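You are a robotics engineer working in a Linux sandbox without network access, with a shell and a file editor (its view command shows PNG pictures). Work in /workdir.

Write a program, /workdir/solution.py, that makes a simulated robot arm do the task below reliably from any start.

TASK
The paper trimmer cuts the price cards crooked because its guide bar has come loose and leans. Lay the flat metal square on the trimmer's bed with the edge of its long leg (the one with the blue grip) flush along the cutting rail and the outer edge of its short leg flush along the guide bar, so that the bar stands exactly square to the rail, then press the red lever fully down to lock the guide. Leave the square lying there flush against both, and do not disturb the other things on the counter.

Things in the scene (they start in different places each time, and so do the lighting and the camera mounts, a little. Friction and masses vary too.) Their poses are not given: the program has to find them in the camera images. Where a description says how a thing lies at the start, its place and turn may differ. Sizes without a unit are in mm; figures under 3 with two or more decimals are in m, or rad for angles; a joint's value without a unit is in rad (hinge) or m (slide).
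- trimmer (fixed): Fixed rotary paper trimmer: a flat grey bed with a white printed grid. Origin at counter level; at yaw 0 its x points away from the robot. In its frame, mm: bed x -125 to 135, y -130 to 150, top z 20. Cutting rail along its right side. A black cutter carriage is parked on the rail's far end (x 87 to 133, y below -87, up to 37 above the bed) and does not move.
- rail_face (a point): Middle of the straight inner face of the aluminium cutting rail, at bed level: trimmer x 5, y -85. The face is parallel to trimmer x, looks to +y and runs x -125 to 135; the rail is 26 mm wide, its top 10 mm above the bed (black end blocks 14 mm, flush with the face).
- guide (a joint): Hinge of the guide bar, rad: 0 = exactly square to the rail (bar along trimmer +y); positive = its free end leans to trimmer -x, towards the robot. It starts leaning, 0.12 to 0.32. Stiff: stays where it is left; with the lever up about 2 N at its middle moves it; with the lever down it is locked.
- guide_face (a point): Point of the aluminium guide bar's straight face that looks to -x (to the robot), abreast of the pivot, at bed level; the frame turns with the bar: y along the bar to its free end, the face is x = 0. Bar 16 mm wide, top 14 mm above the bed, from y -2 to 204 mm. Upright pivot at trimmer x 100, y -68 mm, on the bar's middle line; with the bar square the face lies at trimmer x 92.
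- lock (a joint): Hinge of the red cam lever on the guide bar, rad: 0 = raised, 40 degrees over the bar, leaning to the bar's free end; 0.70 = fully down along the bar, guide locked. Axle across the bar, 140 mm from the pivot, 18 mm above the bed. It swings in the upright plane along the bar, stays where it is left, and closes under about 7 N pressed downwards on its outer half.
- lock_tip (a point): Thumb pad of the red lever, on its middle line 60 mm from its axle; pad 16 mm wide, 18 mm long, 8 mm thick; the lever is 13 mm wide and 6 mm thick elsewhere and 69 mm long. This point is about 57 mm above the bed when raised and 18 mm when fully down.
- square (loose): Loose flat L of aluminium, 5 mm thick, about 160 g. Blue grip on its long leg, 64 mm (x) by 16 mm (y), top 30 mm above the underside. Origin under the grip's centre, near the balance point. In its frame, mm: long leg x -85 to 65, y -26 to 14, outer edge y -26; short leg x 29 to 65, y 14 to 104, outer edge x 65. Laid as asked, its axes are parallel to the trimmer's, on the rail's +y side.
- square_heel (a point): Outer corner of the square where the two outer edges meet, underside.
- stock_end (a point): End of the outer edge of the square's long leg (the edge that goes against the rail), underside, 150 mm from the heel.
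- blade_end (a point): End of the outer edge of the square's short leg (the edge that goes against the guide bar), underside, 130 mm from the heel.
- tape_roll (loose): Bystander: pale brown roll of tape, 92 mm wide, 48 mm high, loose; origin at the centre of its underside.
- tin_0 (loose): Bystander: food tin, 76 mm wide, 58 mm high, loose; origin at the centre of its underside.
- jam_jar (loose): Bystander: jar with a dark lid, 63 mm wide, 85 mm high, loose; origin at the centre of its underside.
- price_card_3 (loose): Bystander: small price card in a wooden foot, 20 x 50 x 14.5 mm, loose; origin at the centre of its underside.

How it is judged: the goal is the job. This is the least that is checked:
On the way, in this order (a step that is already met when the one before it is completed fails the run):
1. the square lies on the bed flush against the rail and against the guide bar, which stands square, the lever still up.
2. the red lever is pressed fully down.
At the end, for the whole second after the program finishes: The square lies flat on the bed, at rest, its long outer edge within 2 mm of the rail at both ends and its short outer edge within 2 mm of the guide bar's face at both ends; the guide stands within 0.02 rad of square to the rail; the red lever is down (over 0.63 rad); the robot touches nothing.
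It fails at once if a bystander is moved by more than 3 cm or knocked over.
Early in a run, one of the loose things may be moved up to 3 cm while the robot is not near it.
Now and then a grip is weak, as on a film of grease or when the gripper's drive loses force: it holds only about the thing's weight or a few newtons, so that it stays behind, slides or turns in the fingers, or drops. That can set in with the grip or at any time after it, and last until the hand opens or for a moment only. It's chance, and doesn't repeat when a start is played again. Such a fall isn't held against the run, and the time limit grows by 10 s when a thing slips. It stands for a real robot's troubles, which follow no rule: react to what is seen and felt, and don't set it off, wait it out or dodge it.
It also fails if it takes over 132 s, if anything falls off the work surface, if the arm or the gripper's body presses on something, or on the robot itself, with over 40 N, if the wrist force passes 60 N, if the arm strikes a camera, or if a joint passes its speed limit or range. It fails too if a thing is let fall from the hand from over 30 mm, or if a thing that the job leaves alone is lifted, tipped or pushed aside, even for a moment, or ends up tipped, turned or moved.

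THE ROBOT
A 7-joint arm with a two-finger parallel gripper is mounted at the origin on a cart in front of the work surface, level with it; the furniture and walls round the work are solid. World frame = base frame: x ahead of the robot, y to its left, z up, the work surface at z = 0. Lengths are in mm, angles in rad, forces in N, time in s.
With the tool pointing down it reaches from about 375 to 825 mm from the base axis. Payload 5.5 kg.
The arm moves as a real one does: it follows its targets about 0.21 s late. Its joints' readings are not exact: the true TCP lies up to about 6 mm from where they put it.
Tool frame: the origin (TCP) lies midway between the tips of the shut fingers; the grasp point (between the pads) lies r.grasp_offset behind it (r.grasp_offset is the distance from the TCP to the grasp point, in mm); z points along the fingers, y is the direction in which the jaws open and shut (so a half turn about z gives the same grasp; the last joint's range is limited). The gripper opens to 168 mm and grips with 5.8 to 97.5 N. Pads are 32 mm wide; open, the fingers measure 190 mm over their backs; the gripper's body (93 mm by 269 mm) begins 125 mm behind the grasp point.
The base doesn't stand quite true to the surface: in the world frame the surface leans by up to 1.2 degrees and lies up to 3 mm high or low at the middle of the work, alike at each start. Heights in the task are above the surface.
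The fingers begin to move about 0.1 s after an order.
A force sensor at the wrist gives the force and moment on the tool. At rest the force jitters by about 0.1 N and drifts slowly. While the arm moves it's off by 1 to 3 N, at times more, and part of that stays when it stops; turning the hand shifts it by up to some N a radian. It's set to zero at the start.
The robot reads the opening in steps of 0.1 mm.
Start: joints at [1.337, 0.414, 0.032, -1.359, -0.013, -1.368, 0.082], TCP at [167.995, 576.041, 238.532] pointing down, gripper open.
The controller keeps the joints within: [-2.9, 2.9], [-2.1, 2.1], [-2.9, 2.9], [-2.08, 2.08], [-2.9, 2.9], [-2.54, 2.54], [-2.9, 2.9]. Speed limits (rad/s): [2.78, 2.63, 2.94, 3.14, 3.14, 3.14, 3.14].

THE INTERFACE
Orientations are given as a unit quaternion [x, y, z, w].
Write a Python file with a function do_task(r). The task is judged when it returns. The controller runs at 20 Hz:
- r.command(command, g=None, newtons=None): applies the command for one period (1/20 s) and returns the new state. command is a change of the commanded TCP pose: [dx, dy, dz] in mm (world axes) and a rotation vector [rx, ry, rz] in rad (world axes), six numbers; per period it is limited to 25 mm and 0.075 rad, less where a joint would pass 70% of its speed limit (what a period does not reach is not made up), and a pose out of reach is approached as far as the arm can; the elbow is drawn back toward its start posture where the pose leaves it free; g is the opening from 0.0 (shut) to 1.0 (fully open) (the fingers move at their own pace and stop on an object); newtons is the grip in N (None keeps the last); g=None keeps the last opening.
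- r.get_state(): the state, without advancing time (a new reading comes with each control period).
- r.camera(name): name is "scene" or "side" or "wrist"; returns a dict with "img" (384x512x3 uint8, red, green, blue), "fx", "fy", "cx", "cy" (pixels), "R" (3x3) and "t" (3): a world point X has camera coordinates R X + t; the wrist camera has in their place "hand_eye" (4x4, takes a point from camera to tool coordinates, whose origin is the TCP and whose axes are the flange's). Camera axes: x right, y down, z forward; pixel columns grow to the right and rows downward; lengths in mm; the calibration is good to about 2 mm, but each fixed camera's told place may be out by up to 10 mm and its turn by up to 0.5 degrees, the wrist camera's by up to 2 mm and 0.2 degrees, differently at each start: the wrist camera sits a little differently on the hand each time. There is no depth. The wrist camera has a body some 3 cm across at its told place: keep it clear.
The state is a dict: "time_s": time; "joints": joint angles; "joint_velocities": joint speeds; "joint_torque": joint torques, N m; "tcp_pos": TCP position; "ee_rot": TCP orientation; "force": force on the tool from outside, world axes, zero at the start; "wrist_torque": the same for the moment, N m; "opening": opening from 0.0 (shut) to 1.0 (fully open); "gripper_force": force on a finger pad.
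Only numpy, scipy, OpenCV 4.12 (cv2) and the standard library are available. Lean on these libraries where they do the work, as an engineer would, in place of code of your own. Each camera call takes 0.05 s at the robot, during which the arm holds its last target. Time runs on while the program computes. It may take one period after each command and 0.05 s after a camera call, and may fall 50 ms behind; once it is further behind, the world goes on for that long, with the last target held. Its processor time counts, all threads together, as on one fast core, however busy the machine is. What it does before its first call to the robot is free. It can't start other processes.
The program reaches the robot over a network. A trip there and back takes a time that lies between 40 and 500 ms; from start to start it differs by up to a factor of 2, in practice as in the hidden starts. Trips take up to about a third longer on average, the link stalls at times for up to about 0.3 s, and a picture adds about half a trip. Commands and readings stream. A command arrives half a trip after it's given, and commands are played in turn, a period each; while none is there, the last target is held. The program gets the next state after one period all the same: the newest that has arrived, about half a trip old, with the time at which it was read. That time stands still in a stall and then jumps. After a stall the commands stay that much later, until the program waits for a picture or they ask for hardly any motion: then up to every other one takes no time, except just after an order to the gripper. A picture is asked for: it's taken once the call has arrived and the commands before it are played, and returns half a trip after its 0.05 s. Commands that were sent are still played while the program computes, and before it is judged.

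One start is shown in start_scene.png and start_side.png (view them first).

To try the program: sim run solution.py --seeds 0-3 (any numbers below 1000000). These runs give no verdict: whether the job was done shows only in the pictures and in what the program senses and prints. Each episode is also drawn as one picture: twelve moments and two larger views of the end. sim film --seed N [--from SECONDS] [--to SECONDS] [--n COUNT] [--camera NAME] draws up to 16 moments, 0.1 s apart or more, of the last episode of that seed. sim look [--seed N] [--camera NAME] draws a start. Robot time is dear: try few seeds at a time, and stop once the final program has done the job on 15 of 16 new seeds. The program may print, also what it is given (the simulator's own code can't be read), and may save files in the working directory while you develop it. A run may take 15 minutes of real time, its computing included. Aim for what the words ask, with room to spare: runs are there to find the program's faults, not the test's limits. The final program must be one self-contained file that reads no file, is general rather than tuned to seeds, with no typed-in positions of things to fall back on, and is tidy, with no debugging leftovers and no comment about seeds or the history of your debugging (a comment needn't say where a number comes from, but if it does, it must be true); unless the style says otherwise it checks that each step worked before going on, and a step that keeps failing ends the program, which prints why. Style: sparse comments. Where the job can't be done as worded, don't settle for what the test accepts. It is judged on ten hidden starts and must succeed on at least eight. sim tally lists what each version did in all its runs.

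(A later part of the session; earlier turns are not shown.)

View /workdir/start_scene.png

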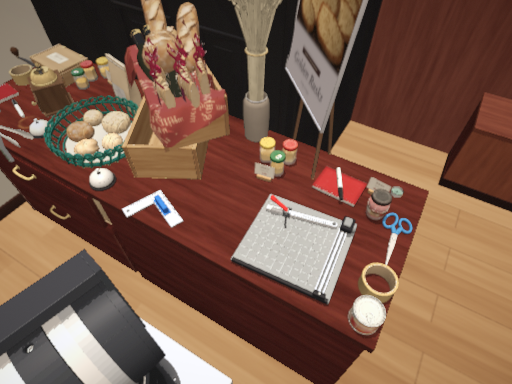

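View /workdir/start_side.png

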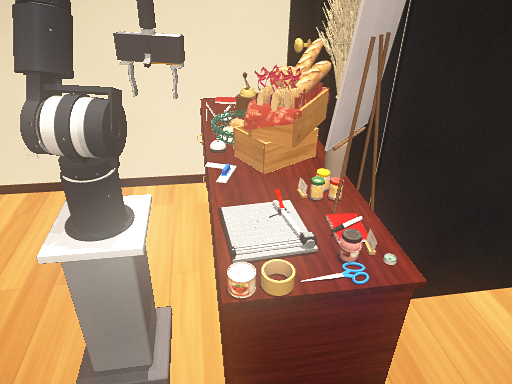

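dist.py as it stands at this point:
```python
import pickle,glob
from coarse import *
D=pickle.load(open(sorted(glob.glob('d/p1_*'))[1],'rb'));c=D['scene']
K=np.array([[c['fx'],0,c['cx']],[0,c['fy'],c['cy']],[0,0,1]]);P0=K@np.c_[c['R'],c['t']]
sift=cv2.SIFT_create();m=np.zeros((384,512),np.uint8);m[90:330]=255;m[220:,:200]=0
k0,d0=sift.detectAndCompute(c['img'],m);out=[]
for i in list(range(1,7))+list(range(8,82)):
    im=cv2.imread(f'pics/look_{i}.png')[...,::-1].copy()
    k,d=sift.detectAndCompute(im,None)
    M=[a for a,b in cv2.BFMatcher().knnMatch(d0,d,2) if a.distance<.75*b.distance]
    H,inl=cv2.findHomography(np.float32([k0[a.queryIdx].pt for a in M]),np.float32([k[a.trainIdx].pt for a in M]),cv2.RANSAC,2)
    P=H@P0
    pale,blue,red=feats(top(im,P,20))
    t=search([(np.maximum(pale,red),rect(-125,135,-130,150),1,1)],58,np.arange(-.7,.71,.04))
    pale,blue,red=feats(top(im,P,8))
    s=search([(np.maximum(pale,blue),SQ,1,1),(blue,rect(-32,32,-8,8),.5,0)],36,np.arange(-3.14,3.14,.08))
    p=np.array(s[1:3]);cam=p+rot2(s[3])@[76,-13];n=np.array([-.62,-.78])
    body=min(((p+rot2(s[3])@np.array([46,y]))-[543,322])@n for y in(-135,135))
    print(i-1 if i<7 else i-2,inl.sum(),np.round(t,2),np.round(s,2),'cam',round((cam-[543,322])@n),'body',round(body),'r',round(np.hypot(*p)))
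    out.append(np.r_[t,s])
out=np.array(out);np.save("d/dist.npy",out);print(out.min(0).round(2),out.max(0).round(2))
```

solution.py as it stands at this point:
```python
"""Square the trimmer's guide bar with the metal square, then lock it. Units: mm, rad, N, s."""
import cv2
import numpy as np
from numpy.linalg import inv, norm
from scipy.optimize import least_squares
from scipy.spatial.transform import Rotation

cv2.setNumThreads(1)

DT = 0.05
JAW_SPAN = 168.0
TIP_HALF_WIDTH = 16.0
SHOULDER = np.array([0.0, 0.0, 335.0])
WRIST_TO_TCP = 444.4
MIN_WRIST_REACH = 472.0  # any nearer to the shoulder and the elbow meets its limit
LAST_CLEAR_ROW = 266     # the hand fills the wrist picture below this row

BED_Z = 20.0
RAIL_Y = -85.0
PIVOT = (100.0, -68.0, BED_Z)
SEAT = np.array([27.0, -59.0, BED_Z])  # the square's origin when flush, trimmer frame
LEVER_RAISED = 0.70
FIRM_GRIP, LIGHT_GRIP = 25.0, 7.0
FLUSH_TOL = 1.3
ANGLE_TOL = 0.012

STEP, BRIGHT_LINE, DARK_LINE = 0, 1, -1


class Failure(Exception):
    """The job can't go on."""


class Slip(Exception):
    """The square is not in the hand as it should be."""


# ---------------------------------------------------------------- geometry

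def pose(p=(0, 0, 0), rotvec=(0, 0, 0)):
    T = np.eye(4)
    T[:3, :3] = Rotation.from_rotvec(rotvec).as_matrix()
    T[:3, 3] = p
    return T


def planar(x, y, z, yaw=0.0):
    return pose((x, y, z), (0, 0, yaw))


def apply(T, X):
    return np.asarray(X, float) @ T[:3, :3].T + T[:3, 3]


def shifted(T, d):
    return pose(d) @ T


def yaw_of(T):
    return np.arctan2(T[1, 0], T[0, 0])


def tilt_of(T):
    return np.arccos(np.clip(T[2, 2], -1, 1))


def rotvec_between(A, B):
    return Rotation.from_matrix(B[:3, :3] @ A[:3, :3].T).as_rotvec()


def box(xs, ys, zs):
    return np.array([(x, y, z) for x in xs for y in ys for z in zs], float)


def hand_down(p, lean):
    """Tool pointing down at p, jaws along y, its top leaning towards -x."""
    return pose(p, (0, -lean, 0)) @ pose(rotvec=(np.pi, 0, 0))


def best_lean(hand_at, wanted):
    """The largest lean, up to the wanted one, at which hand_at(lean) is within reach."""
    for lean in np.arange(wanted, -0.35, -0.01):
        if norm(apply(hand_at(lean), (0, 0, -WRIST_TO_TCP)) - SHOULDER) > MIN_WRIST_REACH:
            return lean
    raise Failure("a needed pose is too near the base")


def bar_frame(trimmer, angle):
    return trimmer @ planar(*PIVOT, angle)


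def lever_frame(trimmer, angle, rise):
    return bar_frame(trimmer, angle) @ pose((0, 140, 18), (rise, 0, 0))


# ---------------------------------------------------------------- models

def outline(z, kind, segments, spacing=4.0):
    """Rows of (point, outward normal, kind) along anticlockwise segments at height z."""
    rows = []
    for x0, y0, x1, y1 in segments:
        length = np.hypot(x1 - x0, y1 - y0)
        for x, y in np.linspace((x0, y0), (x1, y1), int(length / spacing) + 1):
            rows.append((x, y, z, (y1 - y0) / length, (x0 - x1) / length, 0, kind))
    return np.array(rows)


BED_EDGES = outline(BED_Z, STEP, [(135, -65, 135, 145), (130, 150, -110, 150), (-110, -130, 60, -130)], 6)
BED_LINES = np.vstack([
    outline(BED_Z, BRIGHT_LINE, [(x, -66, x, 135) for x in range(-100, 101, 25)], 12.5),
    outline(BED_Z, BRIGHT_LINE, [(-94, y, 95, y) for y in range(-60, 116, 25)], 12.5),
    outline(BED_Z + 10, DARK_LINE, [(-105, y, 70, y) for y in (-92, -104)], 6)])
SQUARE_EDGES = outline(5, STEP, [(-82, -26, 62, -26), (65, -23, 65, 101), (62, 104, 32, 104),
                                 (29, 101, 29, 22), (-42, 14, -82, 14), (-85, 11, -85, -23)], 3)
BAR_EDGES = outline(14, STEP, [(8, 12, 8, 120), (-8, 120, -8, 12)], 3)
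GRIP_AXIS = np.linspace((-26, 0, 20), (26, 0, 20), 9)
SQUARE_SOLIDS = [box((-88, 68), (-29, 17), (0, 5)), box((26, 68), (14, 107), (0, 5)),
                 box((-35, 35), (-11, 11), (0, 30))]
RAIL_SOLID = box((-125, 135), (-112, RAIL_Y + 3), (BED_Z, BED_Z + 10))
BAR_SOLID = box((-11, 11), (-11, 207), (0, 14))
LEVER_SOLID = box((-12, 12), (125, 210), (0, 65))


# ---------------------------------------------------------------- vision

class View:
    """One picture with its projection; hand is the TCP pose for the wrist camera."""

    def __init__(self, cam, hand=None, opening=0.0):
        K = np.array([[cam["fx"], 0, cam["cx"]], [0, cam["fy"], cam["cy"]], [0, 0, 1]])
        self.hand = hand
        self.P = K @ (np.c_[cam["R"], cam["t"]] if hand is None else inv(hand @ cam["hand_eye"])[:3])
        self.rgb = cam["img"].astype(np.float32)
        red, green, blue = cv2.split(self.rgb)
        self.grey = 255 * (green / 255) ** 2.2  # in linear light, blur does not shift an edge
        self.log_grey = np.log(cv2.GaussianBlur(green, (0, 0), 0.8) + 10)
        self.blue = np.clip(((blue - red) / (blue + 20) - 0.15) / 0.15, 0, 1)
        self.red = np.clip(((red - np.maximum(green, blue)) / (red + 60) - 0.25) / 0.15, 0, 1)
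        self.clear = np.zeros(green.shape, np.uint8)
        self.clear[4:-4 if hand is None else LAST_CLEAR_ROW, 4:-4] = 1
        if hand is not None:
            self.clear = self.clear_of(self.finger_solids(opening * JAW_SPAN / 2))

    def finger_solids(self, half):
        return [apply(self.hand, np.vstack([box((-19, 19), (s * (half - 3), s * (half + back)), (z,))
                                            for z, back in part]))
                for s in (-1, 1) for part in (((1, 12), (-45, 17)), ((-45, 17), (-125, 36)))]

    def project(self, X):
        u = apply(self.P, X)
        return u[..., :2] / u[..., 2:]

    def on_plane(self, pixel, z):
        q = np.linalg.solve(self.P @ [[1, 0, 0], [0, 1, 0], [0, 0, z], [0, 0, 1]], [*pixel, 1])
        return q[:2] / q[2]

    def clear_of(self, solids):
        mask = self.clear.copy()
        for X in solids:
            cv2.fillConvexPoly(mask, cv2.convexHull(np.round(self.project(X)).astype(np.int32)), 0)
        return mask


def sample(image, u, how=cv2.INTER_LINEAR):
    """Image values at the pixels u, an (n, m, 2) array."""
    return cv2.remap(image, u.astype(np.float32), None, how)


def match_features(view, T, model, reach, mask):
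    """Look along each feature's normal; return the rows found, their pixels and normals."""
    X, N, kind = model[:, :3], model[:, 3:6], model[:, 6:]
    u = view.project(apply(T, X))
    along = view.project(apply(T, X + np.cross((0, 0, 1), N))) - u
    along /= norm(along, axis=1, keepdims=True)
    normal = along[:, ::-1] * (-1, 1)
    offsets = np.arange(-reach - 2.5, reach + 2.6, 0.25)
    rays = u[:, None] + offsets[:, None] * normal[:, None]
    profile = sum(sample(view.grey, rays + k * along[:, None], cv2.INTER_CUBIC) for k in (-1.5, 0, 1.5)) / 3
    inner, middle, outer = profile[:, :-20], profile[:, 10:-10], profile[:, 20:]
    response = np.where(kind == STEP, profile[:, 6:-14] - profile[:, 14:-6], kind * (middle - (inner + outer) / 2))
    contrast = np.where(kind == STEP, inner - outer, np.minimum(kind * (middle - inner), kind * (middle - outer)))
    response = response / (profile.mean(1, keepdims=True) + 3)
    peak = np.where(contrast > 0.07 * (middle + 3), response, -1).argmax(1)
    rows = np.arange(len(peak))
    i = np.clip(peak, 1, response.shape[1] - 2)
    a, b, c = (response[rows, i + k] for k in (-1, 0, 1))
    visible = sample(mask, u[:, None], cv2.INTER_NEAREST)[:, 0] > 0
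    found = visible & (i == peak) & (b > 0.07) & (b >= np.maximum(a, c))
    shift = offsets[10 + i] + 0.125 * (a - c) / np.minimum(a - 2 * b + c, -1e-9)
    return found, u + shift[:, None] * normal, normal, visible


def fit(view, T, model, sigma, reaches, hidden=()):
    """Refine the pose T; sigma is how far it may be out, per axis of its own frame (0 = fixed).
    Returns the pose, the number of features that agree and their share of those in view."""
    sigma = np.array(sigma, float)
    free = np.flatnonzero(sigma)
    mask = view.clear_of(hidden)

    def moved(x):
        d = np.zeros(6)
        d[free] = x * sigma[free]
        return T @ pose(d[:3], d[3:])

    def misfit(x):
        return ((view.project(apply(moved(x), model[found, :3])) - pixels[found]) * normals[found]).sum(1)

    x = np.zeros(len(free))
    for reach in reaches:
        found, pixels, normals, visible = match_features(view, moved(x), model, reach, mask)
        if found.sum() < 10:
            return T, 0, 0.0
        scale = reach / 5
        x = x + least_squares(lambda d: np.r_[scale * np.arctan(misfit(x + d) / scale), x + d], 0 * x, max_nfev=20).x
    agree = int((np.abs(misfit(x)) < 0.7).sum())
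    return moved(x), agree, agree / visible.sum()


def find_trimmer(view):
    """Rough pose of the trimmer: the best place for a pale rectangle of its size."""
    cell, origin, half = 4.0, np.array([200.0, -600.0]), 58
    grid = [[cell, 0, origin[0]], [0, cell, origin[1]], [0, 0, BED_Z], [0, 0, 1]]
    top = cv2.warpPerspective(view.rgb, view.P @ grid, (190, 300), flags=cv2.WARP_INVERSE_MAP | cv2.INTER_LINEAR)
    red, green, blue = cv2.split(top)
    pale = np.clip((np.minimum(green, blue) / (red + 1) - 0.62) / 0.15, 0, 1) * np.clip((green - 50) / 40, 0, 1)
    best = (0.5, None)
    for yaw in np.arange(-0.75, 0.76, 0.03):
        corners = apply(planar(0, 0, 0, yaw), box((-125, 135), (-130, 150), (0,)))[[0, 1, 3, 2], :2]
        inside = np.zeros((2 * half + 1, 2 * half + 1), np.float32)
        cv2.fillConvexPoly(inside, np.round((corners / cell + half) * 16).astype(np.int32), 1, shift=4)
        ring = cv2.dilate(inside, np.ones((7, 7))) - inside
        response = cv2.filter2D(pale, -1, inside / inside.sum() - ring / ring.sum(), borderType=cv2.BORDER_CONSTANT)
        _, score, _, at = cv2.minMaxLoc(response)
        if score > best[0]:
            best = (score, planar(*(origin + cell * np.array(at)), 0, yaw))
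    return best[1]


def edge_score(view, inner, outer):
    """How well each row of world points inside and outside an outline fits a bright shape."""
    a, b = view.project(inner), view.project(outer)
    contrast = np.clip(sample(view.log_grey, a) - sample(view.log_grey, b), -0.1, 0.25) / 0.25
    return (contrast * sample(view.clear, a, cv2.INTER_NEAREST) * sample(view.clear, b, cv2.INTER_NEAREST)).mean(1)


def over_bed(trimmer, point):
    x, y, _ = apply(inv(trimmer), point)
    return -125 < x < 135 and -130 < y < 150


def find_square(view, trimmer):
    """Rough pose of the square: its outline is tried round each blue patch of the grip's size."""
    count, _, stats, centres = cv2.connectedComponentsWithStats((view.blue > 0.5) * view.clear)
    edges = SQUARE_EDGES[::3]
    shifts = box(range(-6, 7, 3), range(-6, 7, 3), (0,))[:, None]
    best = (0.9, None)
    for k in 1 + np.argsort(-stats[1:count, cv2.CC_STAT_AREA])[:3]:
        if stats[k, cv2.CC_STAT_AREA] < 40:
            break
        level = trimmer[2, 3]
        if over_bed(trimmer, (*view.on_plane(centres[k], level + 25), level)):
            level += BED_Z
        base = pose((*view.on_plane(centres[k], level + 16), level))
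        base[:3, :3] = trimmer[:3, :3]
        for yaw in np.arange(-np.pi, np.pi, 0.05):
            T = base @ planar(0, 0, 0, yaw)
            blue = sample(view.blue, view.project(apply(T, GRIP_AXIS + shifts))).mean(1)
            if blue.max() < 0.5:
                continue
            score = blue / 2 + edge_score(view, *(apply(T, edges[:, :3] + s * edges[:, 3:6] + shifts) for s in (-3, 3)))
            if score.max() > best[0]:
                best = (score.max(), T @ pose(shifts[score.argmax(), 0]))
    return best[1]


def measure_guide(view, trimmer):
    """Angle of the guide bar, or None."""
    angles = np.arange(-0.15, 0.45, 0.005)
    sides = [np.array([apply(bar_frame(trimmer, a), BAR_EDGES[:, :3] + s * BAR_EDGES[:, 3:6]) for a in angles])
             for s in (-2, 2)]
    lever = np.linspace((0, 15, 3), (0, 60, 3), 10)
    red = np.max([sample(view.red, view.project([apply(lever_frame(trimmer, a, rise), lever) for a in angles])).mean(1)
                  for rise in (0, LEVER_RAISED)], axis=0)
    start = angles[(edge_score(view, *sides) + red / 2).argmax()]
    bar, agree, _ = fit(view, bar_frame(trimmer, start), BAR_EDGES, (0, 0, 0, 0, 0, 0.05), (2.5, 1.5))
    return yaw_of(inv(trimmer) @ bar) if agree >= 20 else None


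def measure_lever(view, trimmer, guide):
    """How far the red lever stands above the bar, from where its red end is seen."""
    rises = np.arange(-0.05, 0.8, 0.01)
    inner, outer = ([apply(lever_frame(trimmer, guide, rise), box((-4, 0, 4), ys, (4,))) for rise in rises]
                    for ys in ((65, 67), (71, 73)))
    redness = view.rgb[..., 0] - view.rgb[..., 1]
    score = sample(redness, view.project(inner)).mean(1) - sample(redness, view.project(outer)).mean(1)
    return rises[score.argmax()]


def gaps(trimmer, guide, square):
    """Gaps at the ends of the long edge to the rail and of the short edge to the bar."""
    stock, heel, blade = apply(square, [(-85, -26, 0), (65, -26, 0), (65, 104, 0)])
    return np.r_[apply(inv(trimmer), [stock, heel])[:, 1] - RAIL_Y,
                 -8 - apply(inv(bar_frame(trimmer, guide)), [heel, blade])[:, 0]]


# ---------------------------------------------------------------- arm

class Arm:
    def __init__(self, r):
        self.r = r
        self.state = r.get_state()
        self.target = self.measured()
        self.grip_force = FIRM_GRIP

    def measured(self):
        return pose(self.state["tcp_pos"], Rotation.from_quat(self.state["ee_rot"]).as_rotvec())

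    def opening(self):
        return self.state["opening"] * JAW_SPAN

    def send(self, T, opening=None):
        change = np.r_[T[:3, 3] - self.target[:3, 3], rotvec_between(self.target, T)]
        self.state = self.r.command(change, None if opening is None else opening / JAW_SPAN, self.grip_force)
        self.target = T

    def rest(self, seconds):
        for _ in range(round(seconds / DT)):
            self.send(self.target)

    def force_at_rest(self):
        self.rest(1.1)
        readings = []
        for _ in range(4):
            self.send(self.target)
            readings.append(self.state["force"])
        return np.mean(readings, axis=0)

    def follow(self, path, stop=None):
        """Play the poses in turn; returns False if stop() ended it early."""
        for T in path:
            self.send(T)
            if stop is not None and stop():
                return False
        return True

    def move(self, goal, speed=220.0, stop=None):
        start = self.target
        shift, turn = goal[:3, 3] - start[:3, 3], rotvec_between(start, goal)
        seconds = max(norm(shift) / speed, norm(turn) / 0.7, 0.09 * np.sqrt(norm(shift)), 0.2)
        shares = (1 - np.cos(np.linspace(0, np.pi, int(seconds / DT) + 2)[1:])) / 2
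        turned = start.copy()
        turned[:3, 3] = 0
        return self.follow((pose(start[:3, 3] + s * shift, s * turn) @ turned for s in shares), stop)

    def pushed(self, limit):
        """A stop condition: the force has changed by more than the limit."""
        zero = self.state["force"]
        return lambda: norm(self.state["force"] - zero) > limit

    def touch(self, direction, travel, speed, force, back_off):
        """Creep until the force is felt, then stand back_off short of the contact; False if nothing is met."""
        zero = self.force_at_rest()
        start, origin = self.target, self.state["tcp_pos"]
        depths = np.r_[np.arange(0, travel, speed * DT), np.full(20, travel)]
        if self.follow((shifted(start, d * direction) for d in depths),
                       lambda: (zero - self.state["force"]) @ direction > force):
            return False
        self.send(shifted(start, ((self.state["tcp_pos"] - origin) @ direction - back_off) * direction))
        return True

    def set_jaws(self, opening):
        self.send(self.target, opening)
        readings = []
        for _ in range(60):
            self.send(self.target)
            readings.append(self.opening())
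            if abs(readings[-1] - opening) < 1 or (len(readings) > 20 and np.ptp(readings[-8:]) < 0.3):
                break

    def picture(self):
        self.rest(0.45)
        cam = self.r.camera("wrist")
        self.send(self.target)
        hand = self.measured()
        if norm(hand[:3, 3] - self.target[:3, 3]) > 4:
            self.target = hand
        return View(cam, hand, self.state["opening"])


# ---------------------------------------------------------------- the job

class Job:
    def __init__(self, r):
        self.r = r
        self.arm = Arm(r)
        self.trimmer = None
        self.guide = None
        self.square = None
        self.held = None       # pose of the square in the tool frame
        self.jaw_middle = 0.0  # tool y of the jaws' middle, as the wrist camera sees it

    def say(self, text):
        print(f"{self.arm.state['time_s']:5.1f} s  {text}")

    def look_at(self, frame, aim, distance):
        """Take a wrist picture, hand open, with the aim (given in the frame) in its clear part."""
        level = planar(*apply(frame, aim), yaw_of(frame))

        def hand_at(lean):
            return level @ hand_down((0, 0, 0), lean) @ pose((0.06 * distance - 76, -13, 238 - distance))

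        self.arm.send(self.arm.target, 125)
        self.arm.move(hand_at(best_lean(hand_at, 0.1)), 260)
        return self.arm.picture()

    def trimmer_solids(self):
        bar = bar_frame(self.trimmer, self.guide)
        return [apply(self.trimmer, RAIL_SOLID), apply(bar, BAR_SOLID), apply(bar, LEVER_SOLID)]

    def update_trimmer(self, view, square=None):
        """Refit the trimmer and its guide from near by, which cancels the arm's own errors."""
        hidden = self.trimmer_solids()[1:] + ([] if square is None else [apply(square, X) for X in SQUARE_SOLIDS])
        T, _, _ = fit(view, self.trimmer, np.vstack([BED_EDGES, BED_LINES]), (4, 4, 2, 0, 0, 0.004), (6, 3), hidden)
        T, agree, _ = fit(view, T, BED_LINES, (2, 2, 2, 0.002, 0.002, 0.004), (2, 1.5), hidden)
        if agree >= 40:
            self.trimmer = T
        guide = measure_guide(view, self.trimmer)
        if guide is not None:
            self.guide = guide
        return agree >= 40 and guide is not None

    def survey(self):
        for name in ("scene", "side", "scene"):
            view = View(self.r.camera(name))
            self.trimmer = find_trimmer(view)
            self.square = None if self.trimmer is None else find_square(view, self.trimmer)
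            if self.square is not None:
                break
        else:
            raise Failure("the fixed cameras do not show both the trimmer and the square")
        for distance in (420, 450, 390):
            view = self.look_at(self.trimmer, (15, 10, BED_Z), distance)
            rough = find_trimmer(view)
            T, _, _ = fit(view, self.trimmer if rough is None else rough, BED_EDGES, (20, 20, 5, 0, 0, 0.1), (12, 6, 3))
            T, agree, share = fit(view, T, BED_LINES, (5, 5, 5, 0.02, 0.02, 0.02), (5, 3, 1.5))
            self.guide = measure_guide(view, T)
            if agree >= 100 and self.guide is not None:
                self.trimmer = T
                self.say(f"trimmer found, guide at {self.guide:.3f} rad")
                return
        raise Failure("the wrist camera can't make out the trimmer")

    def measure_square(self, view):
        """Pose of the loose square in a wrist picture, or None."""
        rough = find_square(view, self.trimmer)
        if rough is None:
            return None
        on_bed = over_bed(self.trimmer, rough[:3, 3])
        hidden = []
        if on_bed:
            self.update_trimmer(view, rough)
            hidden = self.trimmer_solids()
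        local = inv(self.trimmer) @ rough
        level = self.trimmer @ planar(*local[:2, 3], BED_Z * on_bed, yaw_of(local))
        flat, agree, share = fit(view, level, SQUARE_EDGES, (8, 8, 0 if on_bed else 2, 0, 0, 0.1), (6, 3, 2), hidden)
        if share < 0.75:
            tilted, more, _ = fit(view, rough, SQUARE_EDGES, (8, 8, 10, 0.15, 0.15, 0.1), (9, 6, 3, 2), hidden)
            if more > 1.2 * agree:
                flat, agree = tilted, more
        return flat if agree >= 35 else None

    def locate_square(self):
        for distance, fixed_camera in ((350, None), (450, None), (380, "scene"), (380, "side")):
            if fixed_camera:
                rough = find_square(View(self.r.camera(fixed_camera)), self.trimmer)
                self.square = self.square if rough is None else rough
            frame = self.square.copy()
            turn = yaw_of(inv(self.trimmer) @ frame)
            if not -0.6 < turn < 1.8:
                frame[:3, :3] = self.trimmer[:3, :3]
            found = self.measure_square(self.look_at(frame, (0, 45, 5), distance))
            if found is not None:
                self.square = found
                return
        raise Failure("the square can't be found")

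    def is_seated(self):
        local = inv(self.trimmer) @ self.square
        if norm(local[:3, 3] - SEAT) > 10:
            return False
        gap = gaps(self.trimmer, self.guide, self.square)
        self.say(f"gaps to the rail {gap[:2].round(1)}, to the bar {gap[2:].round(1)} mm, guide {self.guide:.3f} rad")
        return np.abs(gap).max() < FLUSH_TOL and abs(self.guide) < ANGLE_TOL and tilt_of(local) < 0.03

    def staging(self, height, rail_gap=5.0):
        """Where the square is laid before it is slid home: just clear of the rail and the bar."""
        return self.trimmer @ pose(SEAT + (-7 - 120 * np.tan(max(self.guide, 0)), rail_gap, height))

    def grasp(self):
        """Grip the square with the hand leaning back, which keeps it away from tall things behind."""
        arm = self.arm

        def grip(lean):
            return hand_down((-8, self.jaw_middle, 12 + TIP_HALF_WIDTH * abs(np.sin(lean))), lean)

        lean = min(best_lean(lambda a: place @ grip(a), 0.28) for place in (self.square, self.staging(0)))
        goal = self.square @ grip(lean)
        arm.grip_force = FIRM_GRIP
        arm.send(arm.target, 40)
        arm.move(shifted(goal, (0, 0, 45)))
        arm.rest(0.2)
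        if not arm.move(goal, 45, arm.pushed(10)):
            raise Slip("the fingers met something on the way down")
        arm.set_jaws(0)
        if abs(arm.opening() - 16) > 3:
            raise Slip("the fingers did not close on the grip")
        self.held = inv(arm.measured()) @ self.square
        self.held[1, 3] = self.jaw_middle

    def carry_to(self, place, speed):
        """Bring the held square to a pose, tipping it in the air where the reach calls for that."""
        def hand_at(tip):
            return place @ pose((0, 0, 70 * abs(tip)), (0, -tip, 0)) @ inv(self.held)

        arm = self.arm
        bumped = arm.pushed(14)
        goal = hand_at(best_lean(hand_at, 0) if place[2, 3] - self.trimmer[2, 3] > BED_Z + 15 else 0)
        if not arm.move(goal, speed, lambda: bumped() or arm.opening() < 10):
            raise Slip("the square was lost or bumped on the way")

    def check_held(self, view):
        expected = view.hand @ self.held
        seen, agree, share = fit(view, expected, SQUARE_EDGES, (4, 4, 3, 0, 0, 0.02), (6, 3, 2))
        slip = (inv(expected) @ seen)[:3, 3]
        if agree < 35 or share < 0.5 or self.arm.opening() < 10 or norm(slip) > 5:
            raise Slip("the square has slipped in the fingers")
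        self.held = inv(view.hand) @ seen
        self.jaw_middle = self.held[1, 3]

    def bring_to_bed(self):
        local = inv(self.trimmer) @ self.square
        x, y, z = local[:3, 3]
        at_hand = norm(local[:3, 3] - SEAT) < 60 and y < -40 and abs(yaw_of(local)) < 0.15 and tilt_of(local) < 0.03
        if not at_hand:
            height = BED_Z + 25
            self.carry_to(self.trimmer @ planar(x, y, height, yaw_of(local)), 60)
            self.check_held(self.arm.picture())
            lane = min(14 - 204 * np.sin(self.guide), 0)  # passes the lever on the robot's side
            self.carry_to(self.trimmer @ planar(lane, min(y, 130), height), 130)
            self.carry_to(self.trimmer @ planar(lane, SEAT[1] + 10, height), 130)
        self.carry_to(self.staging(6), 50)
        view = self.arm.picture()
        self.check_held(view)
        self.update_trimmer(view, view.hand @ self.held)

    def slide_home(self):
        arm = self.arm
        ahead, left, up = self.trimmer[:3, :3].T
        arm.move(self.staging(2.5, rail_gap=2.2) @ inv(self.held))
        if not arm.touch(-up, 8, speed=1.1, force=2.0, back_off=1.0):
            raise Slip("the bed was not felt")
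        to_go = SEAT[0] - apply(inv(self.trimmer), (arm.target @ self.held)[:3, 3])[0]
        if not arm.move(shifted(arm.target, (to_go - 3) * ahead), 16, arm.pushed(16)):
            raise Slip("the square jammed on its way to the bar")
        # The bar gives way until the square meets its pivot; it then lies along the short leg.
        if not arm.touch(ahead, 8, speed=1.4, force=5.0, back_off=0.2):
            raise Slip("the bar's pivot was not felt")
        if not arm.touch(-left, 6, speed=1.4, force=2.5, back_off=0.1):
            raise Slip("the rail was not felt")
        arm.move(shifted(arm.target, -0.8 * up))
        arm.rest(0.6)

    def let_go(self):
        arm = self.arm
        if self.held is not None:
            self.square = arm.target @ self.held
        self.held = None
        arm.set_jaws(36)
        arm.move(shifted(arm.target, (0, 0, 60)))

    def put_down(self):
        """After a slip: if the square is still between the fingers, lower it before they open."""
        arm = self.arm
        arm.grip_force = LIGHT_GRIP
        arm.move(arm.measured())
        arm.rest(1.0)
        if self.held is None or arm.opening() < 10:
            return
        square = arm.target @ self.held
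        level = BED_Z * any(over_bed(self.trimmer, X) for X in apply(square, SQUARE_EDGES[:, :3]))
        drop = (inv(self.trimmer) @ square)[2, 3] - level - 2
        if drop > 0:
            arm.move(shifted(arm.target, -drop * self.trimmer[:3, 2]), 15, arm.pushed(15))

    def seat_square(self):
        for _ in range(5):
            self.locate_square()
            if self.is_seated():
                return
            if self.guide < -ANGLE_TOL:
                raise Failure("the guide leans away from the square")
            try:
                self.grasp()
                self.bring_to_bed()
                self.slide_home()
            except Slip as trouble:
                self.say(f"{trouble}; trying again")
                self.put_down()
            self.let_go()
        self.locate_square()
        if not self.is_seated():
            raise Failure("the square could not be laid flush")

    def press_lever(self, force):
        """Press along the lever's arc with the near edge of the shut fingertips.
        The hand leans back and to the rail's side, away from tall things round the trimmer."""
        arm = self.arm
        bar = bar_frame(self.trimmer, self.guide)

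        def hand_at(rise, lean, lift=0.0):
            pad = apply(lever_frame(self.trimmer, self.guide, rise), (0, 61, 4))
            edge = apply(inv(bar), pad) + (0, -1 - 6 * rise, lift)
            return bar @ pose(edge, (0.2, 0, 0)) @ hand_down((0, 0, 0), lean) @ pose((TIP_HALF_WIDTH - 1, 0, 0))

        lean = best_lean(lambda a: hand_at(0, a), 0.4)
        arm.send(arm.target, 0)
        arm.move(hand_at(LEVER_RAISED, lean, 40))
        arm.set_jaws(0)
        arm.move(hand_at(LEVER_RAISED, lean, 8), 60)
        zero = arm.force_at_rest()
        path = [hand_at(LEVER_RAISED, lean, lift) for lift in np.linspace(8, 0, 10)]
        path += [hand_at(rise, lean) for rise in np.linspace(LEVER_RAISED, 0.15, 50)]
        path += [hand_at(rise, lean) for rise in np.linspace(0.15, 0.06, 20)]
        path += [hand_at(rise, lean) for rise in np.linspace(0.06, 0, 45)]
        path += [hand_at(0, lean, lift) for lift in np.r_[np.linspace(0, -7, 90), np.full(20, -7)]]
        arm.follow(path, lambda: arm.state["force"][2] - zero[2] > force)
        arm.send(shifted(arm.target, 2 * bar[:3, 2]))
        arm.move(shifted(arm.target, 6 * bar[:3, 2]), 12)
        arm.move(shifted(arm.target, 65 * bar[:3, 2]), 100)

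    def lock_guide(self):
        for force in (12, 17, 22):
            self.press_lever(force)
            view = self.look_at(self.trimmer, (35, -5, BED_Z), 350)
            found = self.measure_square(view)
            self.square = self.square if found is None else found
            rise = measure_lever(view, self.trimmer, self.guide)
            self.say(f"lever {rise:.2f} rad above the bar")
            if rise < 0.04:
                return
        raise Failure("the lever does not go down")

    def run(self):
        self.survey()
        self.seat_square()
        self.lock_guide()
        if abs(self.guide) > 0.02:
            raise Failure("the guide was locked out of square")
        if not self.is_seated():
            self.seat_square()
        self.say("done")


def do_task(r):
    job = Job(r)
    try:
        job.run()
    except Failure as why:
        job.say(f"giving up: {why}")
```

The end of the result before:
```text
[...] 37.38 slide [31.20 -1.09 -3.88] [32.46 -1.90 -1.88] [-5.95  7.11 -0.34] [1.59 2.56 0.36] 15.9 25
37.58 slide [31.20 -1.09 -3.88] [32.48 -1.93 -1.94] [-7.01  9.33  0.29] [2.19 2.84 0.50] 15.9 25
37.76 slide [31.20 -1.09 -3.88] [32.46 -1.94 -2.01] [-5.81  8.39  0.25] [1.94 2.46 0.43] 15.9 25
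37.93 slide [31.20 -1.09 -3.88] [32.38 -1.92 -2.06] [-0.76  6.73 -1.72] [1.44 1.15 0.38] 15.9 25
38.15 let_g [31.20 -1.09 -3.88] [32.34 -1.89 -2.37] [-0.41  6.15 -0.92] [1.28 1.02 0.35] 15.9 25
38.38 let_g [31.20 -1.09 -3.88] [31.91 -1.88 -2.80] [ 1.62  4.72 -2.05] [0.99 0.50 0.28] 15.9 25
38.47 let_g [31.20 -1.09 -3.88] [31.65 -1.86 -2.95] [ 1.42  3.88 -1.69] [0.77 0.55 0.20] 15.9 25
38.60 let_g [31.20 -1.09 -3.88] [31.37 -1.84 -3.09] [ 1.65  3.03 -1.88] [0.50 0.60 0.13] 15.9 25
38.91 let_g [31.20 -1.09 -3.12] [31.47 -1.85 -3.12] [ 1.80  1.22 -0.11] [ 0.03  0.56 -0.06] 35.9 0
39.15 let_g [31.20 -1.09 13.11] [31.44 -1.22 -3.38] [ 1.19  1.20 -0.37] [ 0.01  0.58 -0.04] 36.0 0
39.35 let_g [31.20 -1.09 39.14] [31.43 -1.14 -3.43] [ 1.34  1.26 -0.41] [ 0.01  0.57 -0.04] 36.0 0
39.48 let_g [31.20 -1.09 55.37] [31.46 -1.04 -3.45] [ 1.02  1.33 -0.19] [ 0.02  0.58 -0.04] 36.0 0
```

```bash
cd /workdir; python3 - <<'E'
s=open('solution.py').read()
def rep(a,b):
    global s
    assert s.count(a)==1,(a,s.count(a)); s=s.replace(a,b)
def between(a,b,new):
    global s
    i=s.index(a);j=s.index(b,i);s=s[:i]+new+s[j:]
rep("np.arange(wanted, -0.35, -0.01)","np.arange(wanted, wanted - 0.75, -0.01)")
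rep("        start, origin = self.target, self.state[\"tcp_pos\"]\n","        start = self.target\n")
rep("((self.state[\"tcp_pos\"] - origin) @ direction","((self.state[\"tcp_pos\"] - start[:3, 3]) @ direction")
rep("force=2.0, back_off=1.0","force=2.0, back_off=0.7")
rep("force=5.0, back_off=0.2","force=5.0, back_off=0.4")
rep("force=2.5, back_off=0.1","force=3.5, back_off=0.1")
rep("self.staging(2.5, rail_gap=2.2)","self.staging(2.0, rail_gap=2.2)")
rep("-0.8 * up","-0.9 * up")
rep("as the wrist camera sees it\n","as the wrist camera sees it\n        self.setback = 12.0    # how far behind the grip's centre the fingers take it\n")
between("    def grasp(self","    def check_held",'''    def grasp(self):
        """Grip the square with the hand leaning back, away from tall things behind it.
        Returns whether the arm can also slide the square home with this grip."""
        arm = self.arm

        def grip(lean):
            return hand_down((-self.setback, self.jaw_middle, 11 + TIP_HALF_WIDTH * abs(np.sin(lean))), lean)

        lean, seating_lean = (best_lean(lambda a: place @ grip(a), 0.35) for place in (self.square, self.staging(0)))
        if lean < seating_lean + 0.06 or over_bed(self.trimmer, self.square[:3, 3]):
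            lean = min(lean, seating_lean)
        goal = self.square @ grip(lean)
        arm.grip_force = FIRM_GRIP
        arm.send(arm.target, 40)
        arm.move(shifted(goal, (0, 0, 45)), 150)
        arm.rest(0.3)
        if not arm.move(goal, 30, arm.pushed(10)):
            self.setback = min(self.setback + 6, 24)
            raise Slip("the hand met something on the way down")
        arm.set_jaws(0)
        if abs(arm.opening() - 16) > 3:
            raise Slip("the fingers did not close on the grip")
        self.held = inv(arm.measured()) @ self.square
        self.held[1, 3] = self.jaw_middle
        return lean <= seating_lean

    def carry_to(self, place, speed, may_tip=True):
        """Bring the held square over a place, tipped nose down if the reach calls for that."""
        def hand_at(tip):
            return shifted(place @ inv(self.held) @ pose(rotvec=(0, tip, 0)), (0, 0, 75 * abs(tip)))

        arm = self.arm
        bumped = arm.pushed(14)
        goal = hand_at(best_lean(hand_at, 0) if may_tip else 0)
        if not arm.move(goal, speed, lambda: bumped() or arm.opening() < 10):
            raise Slip("the square was lost or bumped on the way")

''')
between("    def bring_to_bed","        if not arm.touch(-up",'''    def bring_to_bed(self):
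        local = inv(self.trimmer) @ self.square
        x, y, _ = local[:3, 3]
        if norm(local[:3, 3] - SEAT) < 70 and y < -35 and abs(yaw_of(local)) < 0.15 and tilt_of(local) < 0.03:
            return
        height = BED_Z + 25
        self.carry_to(self.trimmer @ planar(x, y, height, yaw_of(local)), 60)
        self.check_held(self.arm.picture())
        lane = min(14 - 204 * np.sin(self.guide), 0)  # passes the lever on the robot's side
        self.carry_to(self.trimmer @ planar(lane, min(y, 130), height), 130)
        self.carry_to(self.trimmer @ planar(lane, SEAT[1] + 10, height), 130)

    def slide_home(self):
        arm = self.arm
        self.carry_to(self.staging(6), 50, may_tip=False)
        view = arm.picture()
        self.check_held(view)
        self.update_trimmer(view, view.hand @ self.held)
        ahead, left, up = self.trimmer[:3, :3].T
        arm.move(self.staging(2.0, rail_gap=2.2) @ inv(self.held))
''')
between("    def put_down(self","    def seat_square",'''    def put_down(self):
        """Lower the square in a light grip, so that it can swivel flat as it lands."""
        arm = self.arm
        arm.grip_force = LIGHT_GRIP
        arm.rest(1.0)
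        if self.held is None or arm.opening() < 10:
            return
        outline_points = apply(arm.target @ self.held, SQUARE_EDGES[:, :3])
        level = BED_Z * any(over_bed(self.trimmer, X) for X in outline_points)
        drop = (inv(self.trimmer) @ arm.target)[2, 3] - inv(self.held)[2, 3] - level - 2
        if drop > 0:
            arm.move(shifted(arm.target, -drop * self.trimmer[:3, 2]), 15, arm.pushed(15))

''')
between("            try:\n                self.grasp()","            self.let_go()",'''            try:
                can_seat = self.grasp()
                self.bring_to_bed()
                if can_seat:
                    self.slide_home()
                else:
                    self.say("laying the square on the bed to grip it more upright")
                    self.carry_to(self.staging(10, rail_gap=12), 50)
                    self.put_down()
            except Slip as trouble:
                self.say(f"{trouble}; trying again")
                self.arm.move(self.arm.measured())
                self.put_down()
''')
rep("for _ in range(5):\n            self.locate","for _ in range(6):\n            self.locate")
open('solution.py','w').write(s)
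E
cat > mock.py <<'E'
from solution import *
import solution as S
D=np.load('d/dist.npy');rng=np.random.default_rng(0)
up=np.float32([[538,325],[697,200],[850,395],[691,520]]);low=np.float32([[592,252],[495,454],[760,580],[857,378]]);board=np.float32([[718,-88],[954,145],[990,60],[790,-70]])
B=np.array([[x,y,z] for x in(-46,46) for y in np.linspace(-135,135,10) for z in(-137,-240)])
def pd(P,x,y): return -cv2.pointPolygonTest(P,(float(x),float(y)),True)
def clear(T):
    X=apply(T,B);c=apply(T,[76,13,-238])
    return [min(pd(up,x,y)+.1*(z-140) for x,y,z in X),min(max(pd(low,x,y),z-142) for x,y,z in X),pd(up,*c[:2])-5,min(min(pd(board,x,y) for x,y,z in X),pd(board,*c[:2])-15),norm(apply(T,(0,0,-WRIST_TO_TCP))-SHOULDER)-453]
class A(Arm):
    def __init__(s): s.target=pose((168,576,238),Rotation.from_quat([.8,.6,0,0]).as_rotvec());s.log=[];s.send(s.target)
    def send(s,T,o=None):
        s.target=T;s.log.append(T);s.state=dict(force=np.zeros(3),opening=16/168,time_s=0)
    def measured(s): return s.target
    def picture(s): pass
    def rest(s,t): pass
    def set_jaws(s,o): pass
out=[]
for i,d in enumerate(D):
  for k in range(3):
    j=Job.__new__(Job);j.arm=A();j.jaw_middle=0;j.setback=12;j.check_held=lambda v:0
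    a=rng.uniform(0,6.28) if k else .9
    j.trimmer=planar(d[1],d[2],0,d[3]);j.square=planar(d[5]+30*np.cos(a),d[6]+30*np.sin(a),0,d[7]);j.guide=rng.uniform(.12,.32)
    j.look_at(j.trimmer,(15,10,20),420);j.look_at(j.square,(0,45,5),350);c=j.grasp();j.bring_to_bed();j.carry_to(j.staging(6),50,not c)
    if not c: j.put_down()
    j.let_go();j.look_at(j.square,(0,45,5),350);j.guide=0;j.press_lever(12);j.look_at(j.trimmer,(35,-5,20),350)
    C=np.array([clear(T) for T in j.arm.log[::4]]);m=C.min(0);out.append([*m,c,k])
    if m[:4].min()<10 or m[4]<12: print(i,k,c,m.round(),C.argmin(0),len(C))
out=np.array(out);print(out.min(0),out[:,5].mean())
E
python3 mock.py
```

```text
0 0 False [105.  79. 100.  55.  12.] [ 43  45  24 114  45] 155
0 1 False [105.  77. 109.  55.   9.] [ 44  44  24 111  44] 152
2 0 True [62. 47. 42. 72. 12.] [ 36  32  29 112  54] 153
2 2 True [69. 55. 49. 72. 11.] [ 36  31  29 111  54] 152
4 0 False [16. 19. 58. 53. -6.] [38 38 30 81 47] 157
4 1 False [17. 19. 59. 53. -5.] [38 38 30 83 47] 159
6 0 False [ 94.  86. 107.  76.  11.] [35 28 28 74 49] 150
7 0 False [129. 114. 115. 121.   1.] [34 26 26 81  9] 149
7 1 True [129. 135. 130. 121.   1.] [128  43  26  78   9] 146
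7 2 False [129. 124. 137. 121.   1.] [130  42  26  80   9] 149
9 2 True [55. 69. 89. 64. 12.] [36 29 24 81 51] 149
10 0 True [80. 58. 64. 43. 10.] [ 36  30  29 111  46] 152
11 0 False [100.  74. 109.  79.   9.] [135  45  28  86  44] 154
11 2 False [100.  74. 103.  79.   9.] [134  45  28  84  44] 152
12 0 True [27. 17. 62. 61.  1.] [ 38  38  31 114  48] 155
12 1 True [28. 17. 68. 61. -1.] [ 38  38  31 113  48] 154
13 0 True [-2. 18. 44. 69.  7.] [37 37 30 79 49] 155
13 1 True [-2. 18. 47. 69.  8.] [37 37 30 80 49] 156
13 2 True [17. 18. 71. 69. -1.] [37 37 30 78 48] 154
15 0 False [42. 29. 85. 52. -4.] [38 36 31 83 49] 159
15 2 False [ 64.  58. 107.  52.  -4.] [38 33 31 83 48] 159
16 0 True [72. 79. 55. 71. 11.] [37 29 29 78 47] 154
16 1 True [92. 86. 79. 71.  7.] [47 49 42 77 21] 153
17 0 True [88. 74. 93. 59. 11.] [36 29 29 87 45] 151
17 2 True [90. 76. 96. 59. 11.] [36 29 29 87 45] 151
18 0 False [ 60.  74.  88. 120.   2.] [34 27 22 89  9] 155
18 1 False [ 64.  78. 105. 120.   2.] [34 27 22 85  9] 151
18 2 False [ 76.  90. 120. 120.   2.] [34 26 26 87  9] 153
19 0 False [ 38.  18.  52. 174.  10.] [32 32 37 93 49] 158
19 1 False [ 36.  17.  51. 174.  11.] [32 32 37 92 66] 157
19 2 False [ 46.  39.  54. 174.   9.] [138  29  25  91  15] 156
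21 0 False [14. 19. 64. 58. -0.] [38 38 31 84 48] 160
21 1 True [30. 15. 71. 58.  8.] [38 38 31 79 48] 155
21 2 False [20. 19. 70. 58.  2.] [38 38 31 84 48] 160
22 0 True [63. 71. 62. 85. 10.] [37 30 28 78 47] 154
22 2 True [61. 69. 70. 85. 11.] [37 30 27 77 54] 153
25 0 True [73. 80. 68. 78. 11.] [ 37  30  30 112  47] 153
25 2 True [73. 80. 71. 78. 10.] [ 37  30  30 112  47] 153
26 0 True [84. 77. 63. 76. 12.] [37 30 30 90 47] 153
29 0 True [84. 92. 63. 86. 12.] [36 29 29 75 20] 151
29 2 True [94. 93. 81. 86.  8.] [132  47  29  75  20] 151
31 0 True [54. 34. 90. 57.  6.] [38 35 30 91 47] 153
31 1 True [ 75.  65. 110.  57.   7.] [38 30 30 90 47] 152
32 0 False [38. 23. 49. 84.  6.] [35 34 28 93 44] 155
32 2 False [55. 38. 66. 84.  9.] [35 32 28 93 43] 155
33 2 True [81. 75. 73. 79. 12.] [129  44  28  72  50] 148
35 0 True [38. 16. 71. 75. 11.] [ 36  36  28 110  45] 151
38 0 True [66. 66. 59. 76. 11.] [37 30 30 76 47] 152
39 0 False [ 82.  79. 104.  76.  10.] [136  28  28  91  44] 154
39 1 False [ 82.  92. 121.  76.   8.] [137  47  28  92  44] 155
39 2 False [ 82.  90. 126.  76.   6.] [136  47  28  92  44] 155
40 2 True [ 89.  96. 108.  96.  12.] [35 28 28 80 49] 148
47 0 True [52. 44. 39. 65. 11.] [36 32 29 90 54] 152
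47 1 True [55. 47. 43. 65. 11.] [36 32 29 91 46] 153
47 2 True [82. 79. 66. 65. 11.] [134  29  29  90  46] 152
48 0 True [80. 58. 69. 80. 11.] [35 29 28 71 50] 147
49 0 False [ 89.  92. 107.  81.  12.] [131  27  27  84  48] 149
50 0 True [71. 63. 68. 61. 12.] [34 27 27 71 49] 147
56 1 True [139. 138. 152.  72.  10.] [130  28  28  79  50] 149
62 0 False [ 60.  52.  94. 132.   7.] [35 31 28 82 18] 158
62 1 False [ 69.  47.  90. 132.   6.] [35 31 28 81 18] 157
62 2 False [ 73.  51.  92. 132.   7.] [35 30 28 79 18] 155
64 1 True [115. 116. 103. 107.  11.] [128  27  27  71  19] 147
67 0 True [53. 63. 77. 68. 11.] [ 36  29  24 110  53] 151
68 0 True [64. 52. 68. 79. 12.] [127  29  27  79  49] 146
69 1 True [73. 80. 54. 73. 11.] [36 29 29 87 46] 152
69 2 True [91. 98. 66. 73. 11.] [36 29 29 88 21] 152
70 2 False [ 84.  67. 137.  65.   8.] [133 133  28  75  43] 151
72 0 False [98. 76. 95. 50.  9.] [36 29 29 85 45] 153
72 2 True [99. 78. 90. 50. 11.] [36 29 29 82 45] 150
73 0 True [22. 18. 66. 80.  5.] [37 37 29 87 47] 153
73 1 True [55. 41. 94. 80.  9.] [37 32 42 86 46] 152
73 2 True [37. 18. 70. 80.  8.] [36 36 29 86 46] 152
75 0 True [28. 17. 43. 91. 12.] [37 37 30 79 48] 155
75 1 True [33. 18. 46. 91.  9.] [37 37 29 78 48] 154
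75 2 True [64. 39. 77. 91.  7.] [37 33 29 77 47] 153
77 0 False [ 72.  72.  85. 123.  -2.] [34 27 27 79  9] 155
77 1 False [ 95.  95.  93. 123.  -2.] [34 27 27 75  9] 151
77 2 False [ 99.  99. 118. 123.  -2.] [33 26 26 76  9] 152
78 0 False [42. 27. 69. 70. 11.] [34 32 27 76 42] 152
78 1 True [66. 67. 96. 70. 12.] [128 128  26  70  48] 146
[-2.48271722 14.88641946 34.69577133 39.78068185 -5.60369377  0.
  0.        ] 0.7958333333333333
```

```bash
cd /workdir; sed -i 's/place @ grip(a), 0.35)/place @ grip(a), 0.45)/; s/self.target\[:3, 3\]) > 4:/self.target[:3, 3]) > 2.5:/' solution.py; python3 mock.py | tail -2; cat solution.py rec.txt > dev.py; (sim run dev.py --seeds 19; sim run dev.py --seeds 4; sim run dev.py --seeds 77) 
```

```text
[  8.57176457  14.88641946  34.69577133  39.78068185 -13.60156447
   0.           0.        ] 0.7833333333333333
seed 19: ran (107.62 s, 0.53 s of it while the program computed)
  peaks (forces smoothed over 0.04 s; joint_speed as a share of its limit): {'wrist_N': 57.58, 'joint_speed': 0.3}
  printed:
      3.9 s  trimmer found, guide at 0.182 rad
       0.0-4.0 survey [442.1    13.6    -1.1    -0.006  -0.006  -0.231]
       4.0-6.9 locate_square [476.8   319.9    -2.7    -0.008   0.004   0.964] [-36.1   306.2     0.5     0.      0.      1.194]
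       6.9-11.0 grasp [-11.5     0.     15.6     3.141  -0.251   0.   ] 16.0 -1.95
     12.9 s  the square has slipped in the fingers; trying again
       15.6-17.8 locate_square [475.2   320.6    -1.3    -0.008   0.004   0.964] [-37.8   306.5     2.      0.      0.      1.194]
       17.8-21.8 grasp [-11.6     0.     15.8     3.141  -0.251   0.   ] 15.9 -1.96
       23.7-23.7 check_held [-10.2     0.     19.6     3.141  -0.251   0.002]
     26.8 s  laying the square on the bed to grip it more upright
       33.8-33.8 update_trimmer True [441.     15.6    -1.3    -0.006  -0.006  -0.226] 0.1789
       31.8-33.9 locate_square [430.8   -30.8    19.     -0.006  -0.006  -0.23 ] [  0.5   -47.7    20.     -0.      0.     -0.003]
       33.9-37.8 grasp [-11.9     0.     13.2    -3.141   0.089  -0.   ] 15.9 -1.92
     38.0 s  the square was lost or bumped on the way; trying again
       42.6-42.6 update_trimmer True [440.9    15.5    -1.7    -0.006  -0.006  -0.227] 0.18
       40.7-42.6 locate_square [430.8   -28.9    18.6    -0.006  -0.006  -0.231] [  0.2   -45.7    20.     -0.      0.     -0.004]
       42.6-46.5 grasp [-11.7     0.     13.1     3.141   0.088   0.   ] 15.9 -1.93
       48.0-48.0 check_held [-10.4    -0.5    15.6     3.141   0.088  -0.   ]
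       48.0-48.0 update_trimmer True [439.6    15.1    -3.5    -0.007  -0.006  -0.228] 0.1831
       48.3-52.1 touch True
       53.7-61.8 touch False
     61.8 s  the bar's pivot was not felt; trying again
       66.7-66.7 update_trimmer True [440.6    16.1    -2.5    -0.007  -0.006  -0.229] -0.0069
       64.6-66.7 locate_square [453.4   -45.7    18.1    -0.007  -0.006  -0.229] [ 26.5   -57.4    20.      0.      0.     -0.001]
     66.7 s  gaps to the rail [1.6 1.6], to the bar [0.4 1.2] mm, guide -0.007 rad
       66.7-70.5 grasp [-11.9    -0.5    12.6     3.142   0.039   0.   ] 15.9 -1.96
       72.1-72.1 check_held [-11.2    -0.4    14.5     3.142   0.039   0.003]
       72.1-72.1 update_trimmer True [439.6    15.6    -3.5    -0.007  -0.006  -0.227] -0.0018
       72.4-77.4 touch True
       77.6-82.7 touch True
       82.7-87.0 touch True
       70.5-87.9 slide_home [ 27.6   -58.5    20.1    -0.      0.002   0.001] [-6.027  8.264 -1.885]
       91.2-91.2 update_trimmer True [440.7    16.3    -2.     -0.007  -0.006  -0.226] -0.0065
       89.2-91.2 locate_square [453.9   -47.2    18.5    -0.007  -0.006  -0.226] [ 27.2   -59.1    20.      0.      0.      0.001]
     91.2 s  gaps to the rail [-0.1 -0. ], to the bar [-0.4  0.5] mm, guide -0.006 rad
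       106.0-106.0 update_trimmer True [440.3    15.5    -2.4    -0.007  -0.006  -0.228] -0.0002
    106.0 s  lever -0.04 rad above the bar
    106.0 s  gaps to the rail [-0.2 -0. ], to the bar [-0.2 -0.1] mm, guide -0.000 rad
    106.0 s  done
    rec 274114 min j4 -1.9834963856791412
seed 19 drawn, picture: /workdir/pics/film_8_19.png
1 run
seed 4: ran (104.52 s, 0.53 s of it while the program computed)
  peaks (forces smoothed over 0.04 s; joint_speed as a share of its limit): {'wrist_N': 24.45, 'joint_speed': 0.32}
  printed:
      4.7 s  trimmer found, guide at 0.247 rad
       0.0-4.8 survey [560.2   -99.9    -1.4    -0.004  -0.006  -0.213]
       4.8-8.3 locate_square [480.    272.3    -3.     -0.006   0.003   1.279] [-157.1    346.9      0.7      0.       0.       1.492]
       8.3-12.3 grasp [-11.4    -0.     16.3     3.141  -0.282   0.001] 15.9 -1.97
     13.1 s  the square was lost or bumped on the way; trying again
       16.1-18.2 locate_square [480.4   272.2    -3.3    -0.006   0.003   1.282] [-156.7    346.8      0.4      0.       0.       1.495]
       18.2-22.1 grasp [-11.7    -0.     16.5    -3.142  -0.291   0.   ] 15.9 -1.97
       24.1-24.1 check_held [-11.4     1.     18.8    -3.142  -0.291  -0.002]
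     27.6 s  laying the square on the bed to grip it more upright
       33.8-33.8 update_trimmer True [559.5   -99.9    -2.     -0.004  -0.006  -0.214] 0.2512
       31.8-33.8 locate_square [ 540.3   -144.7     18.1     -0.004   -0.006   -0.208] [ -9.2   -47.9    20.     -0.      0.      0.006]
       33.8-37.8 grasp [-11.6     1.     15.1     3.142  -0.202   0.   ] 15.9 -1.93
       39.2-39.2 check_held [-11.2     0.1    18.6     3.142  -0.202   0.002]
       39.2-39.3 update_trimmer True [558.    -98.8    -4.3    -0.004  -0.006  -0.214] 0.2422
       39.6-48.1 touch True
       50.2-55.3 touch True
       55.3-58.6 touch True
       37.8-59.4 slide_home [ 27.6   -57.6    20.      0.001  -0.001  -0.001] [ 1.055  8.848 -0.886]
       63.0-63.0 update_trimmer True [559.8   -97.5    -2.9    -0.004  -0.006  -0.212] 0.0087
       60.8-63.0 locate_square [ 574.    -161.2     17.5     -0.004   -0.006   -0.212] [ 27.4 -59.3  20.    0.    0.   -0. ]
     63.0 s  gaps to the rail [-0.3 -0.3], to the bar [-0.2 -1.3] mm, guide 0.009 rad
       63.0-66.9 grasp [-11.7     0.1    16.     -3.142  -0.262   0.001] 15.9 -1.95
       68.5-68.5 check_held [-10.7     0.2    19.2    -3.142  -0.262   0.002]
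       68.5-68.5 update_trimmer True [558.1   -97.5    -4.9    -0.004  -0.006  -0.216] 0.003
       68.7-74.0 touch True
       74.3-80.0 touch True
       80.0-83.9 touch True
       66.9-84.8 slide_home [ 28.2   -58.9    19.9     0.001  -0.002   0.   ] [ 1.818 14.431 -0.198]
       88.3-88.3 update_trimmer True [559.6   -97.6    -3.4    -0.004  -0.006  -0.212] 0.0003
       86.2-88.3 locate_square [ 573.8   -161.      17.      -0.004   -0.006   -0.214] [ 27.4   -59.1    20.     -0.      0.     -0.002]
     88.3 s  gaps to the rail [ 0.  -0.2], to the bar [-0.3 -0.6] mm, guide 0.000 rad
       102.8-102.8 update_trimmer True [559.    -97.9    -3.2    -0.004  -0.005  -0.211] 0.0001
    102.8 s  lever -0.03 rad above the bar
    102.8 s  gaps to the rail [-0.2 -0.5], to the bar [-0.2 -0.4] mm, guide 0.000 rad
    102.8 s  done
    rec 266700 min j4 -2.0100084977624455
seed 4 drawn, picture: /workdir/pics/film_9_4.png
1 run
seed 77: ran (96.4 s, 0.82 s of it while the program computed)
  peaks (forces smoothed over 0.04 s; joint_speed as a share of its limit): {'wrist_N': 57.59, 'joint_speed': 0.2}
  printed:
      5.2 s  trimmer found, guide at 0.181 rad
       0.0-5.3 survey [ 450.6   -103.       0.5     -0.013   -0.004   -0.09 ]
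       5.3-8.2 locate_square [532.5   209.7    -2.7    -0.012   0.005   0.595] [ 53.6   318.8     0.7     0.      0.      0.685]
       8.2-12.3 grasp [-11.5     0.     15.6     3.141  -0.232   0.   ] 15.9 -1.93
       14.5-14.5 check_held [-10.4     0.3    17.3     3.141  -0.232   0.002]
     17.6 s  laying the square on the bed to grip it more upright
       24.8-24.8 update_trimmer True [449.5   -99.7    -0.1    -0.013  -0.003  -0.089] 0.1803
       22.3-24.8 locate_square [ 445.2   -148.8     20.5     -0.013   -0.003   -0.085] [  0.1   -49.5    20.      0.      0.      0.003]
       24.8-28.9 grasp [-11.9     0.3    11.9    -3.142  -0.001  -0.   ] 15.9 -1.92
       30.6-30.6 check_held [-10.9    -0.3    11.8    -3.142  -0.001   0.003]
       30.6-30.6 update_trimmer True [ 448.8   -100.9     -1.      -0.013   -0.003   -0.089] 0.1889
       30.8-36.5 touch True
     37.2 s  the square jammed on its way to the bar; trying again
       42.2-42.2 update_trimmer True [ 448.9   -100.1     -0.3     -0.013   -0.003   -0.089] 0.1806
       39.9-42.3 locate_square [ 442.6   -158.5     20.4     -0.013   -0.003   -0.092] [ -1.    -59.     20.     -0.      0.     -0.003]
       42.3-46.2 grasp [-11.8    -0.3    11.8    -3.141  -0.001   0.001] 16.0 -1.93
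     48.0 s  the square has slipped in the fingers; trying again
       53.5-53.5 update_trimmer True [449.6   -99.8    -0.     -0.013  -0.003  -0.089] 0.1817
       51.2-53.6 locate_square [ 443.    -154.2     15.8     -0.063    0.05    -0.098] [ -1.6   -55.     15.1    -0.05    0.054  -0.008]
       53.6-57.5 grasp [-12.     -0.3    11.9    -3.141  -0.001  -0.   ] 16.4 -1.91
     57.8 s  the square was lost or bumped on the way; trying again
       63.4-63.4 update_trimmer True [449.5   -99.6    -0.1    -0.013  -0.003  -0.089] 0.1815
       61.0-63.4 locate_square [ 442.8   -153.7     16.1     -0.054    0.037   -0.103] [ -1.8   -54.7    15.4    -0.041   0.041  -0.014]
       63.4-67.6 grasp [-11.8    -0.3    11.8     3.142  -0.001   0.   ] 16.3 -1.93
     69.6 s  the square has slipped in the fingers; trying again
       76.5-76.5 update_trimmer True [449.    -99.6    -0.2    -0.013  -0.003  -0.09 ] 0.181
       74.1-76.5 locate_square [ 441.4   -153.4     20.5     -0.013   -0.004   -0.108] [ -2.7   -54.5    20.      0.      0.     -0.018]
       76.5-80.6 grasp [-11.9    -0.3    11.9     3.142  -0.001  -0.   ] 15.9 -1.96
       82.1-82.1 check_held [-11.9    -0.3    15.1     3.142  -0.001   0.002]
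       82.1-82.2 update_trimmer True [448.8   -99.8    -1.4    -0.013  -0.003  -0.088] 0.1888
       82.5-89.0 touch True
     89.3 s  the square jammed on its way to the bar; trying again
       94.5-94.5 update_trimmer True [449.    -99.6    -0.3    -0.012  -0.003  -0.089] 0.1809
       92.2-94.5 locate_square [ 443.    -155.7     15.4      0.022    0.071   -0.084] [ -0.9   -56.5    15.      0.034   0.075   0.006]
     94.5 s  giving up: the square could not be laid flush
    rec 259147 min j4 -1.9877902860074734
seed 77 drawn, picture: /workdir/pics/film_10_77.png
1 run
```

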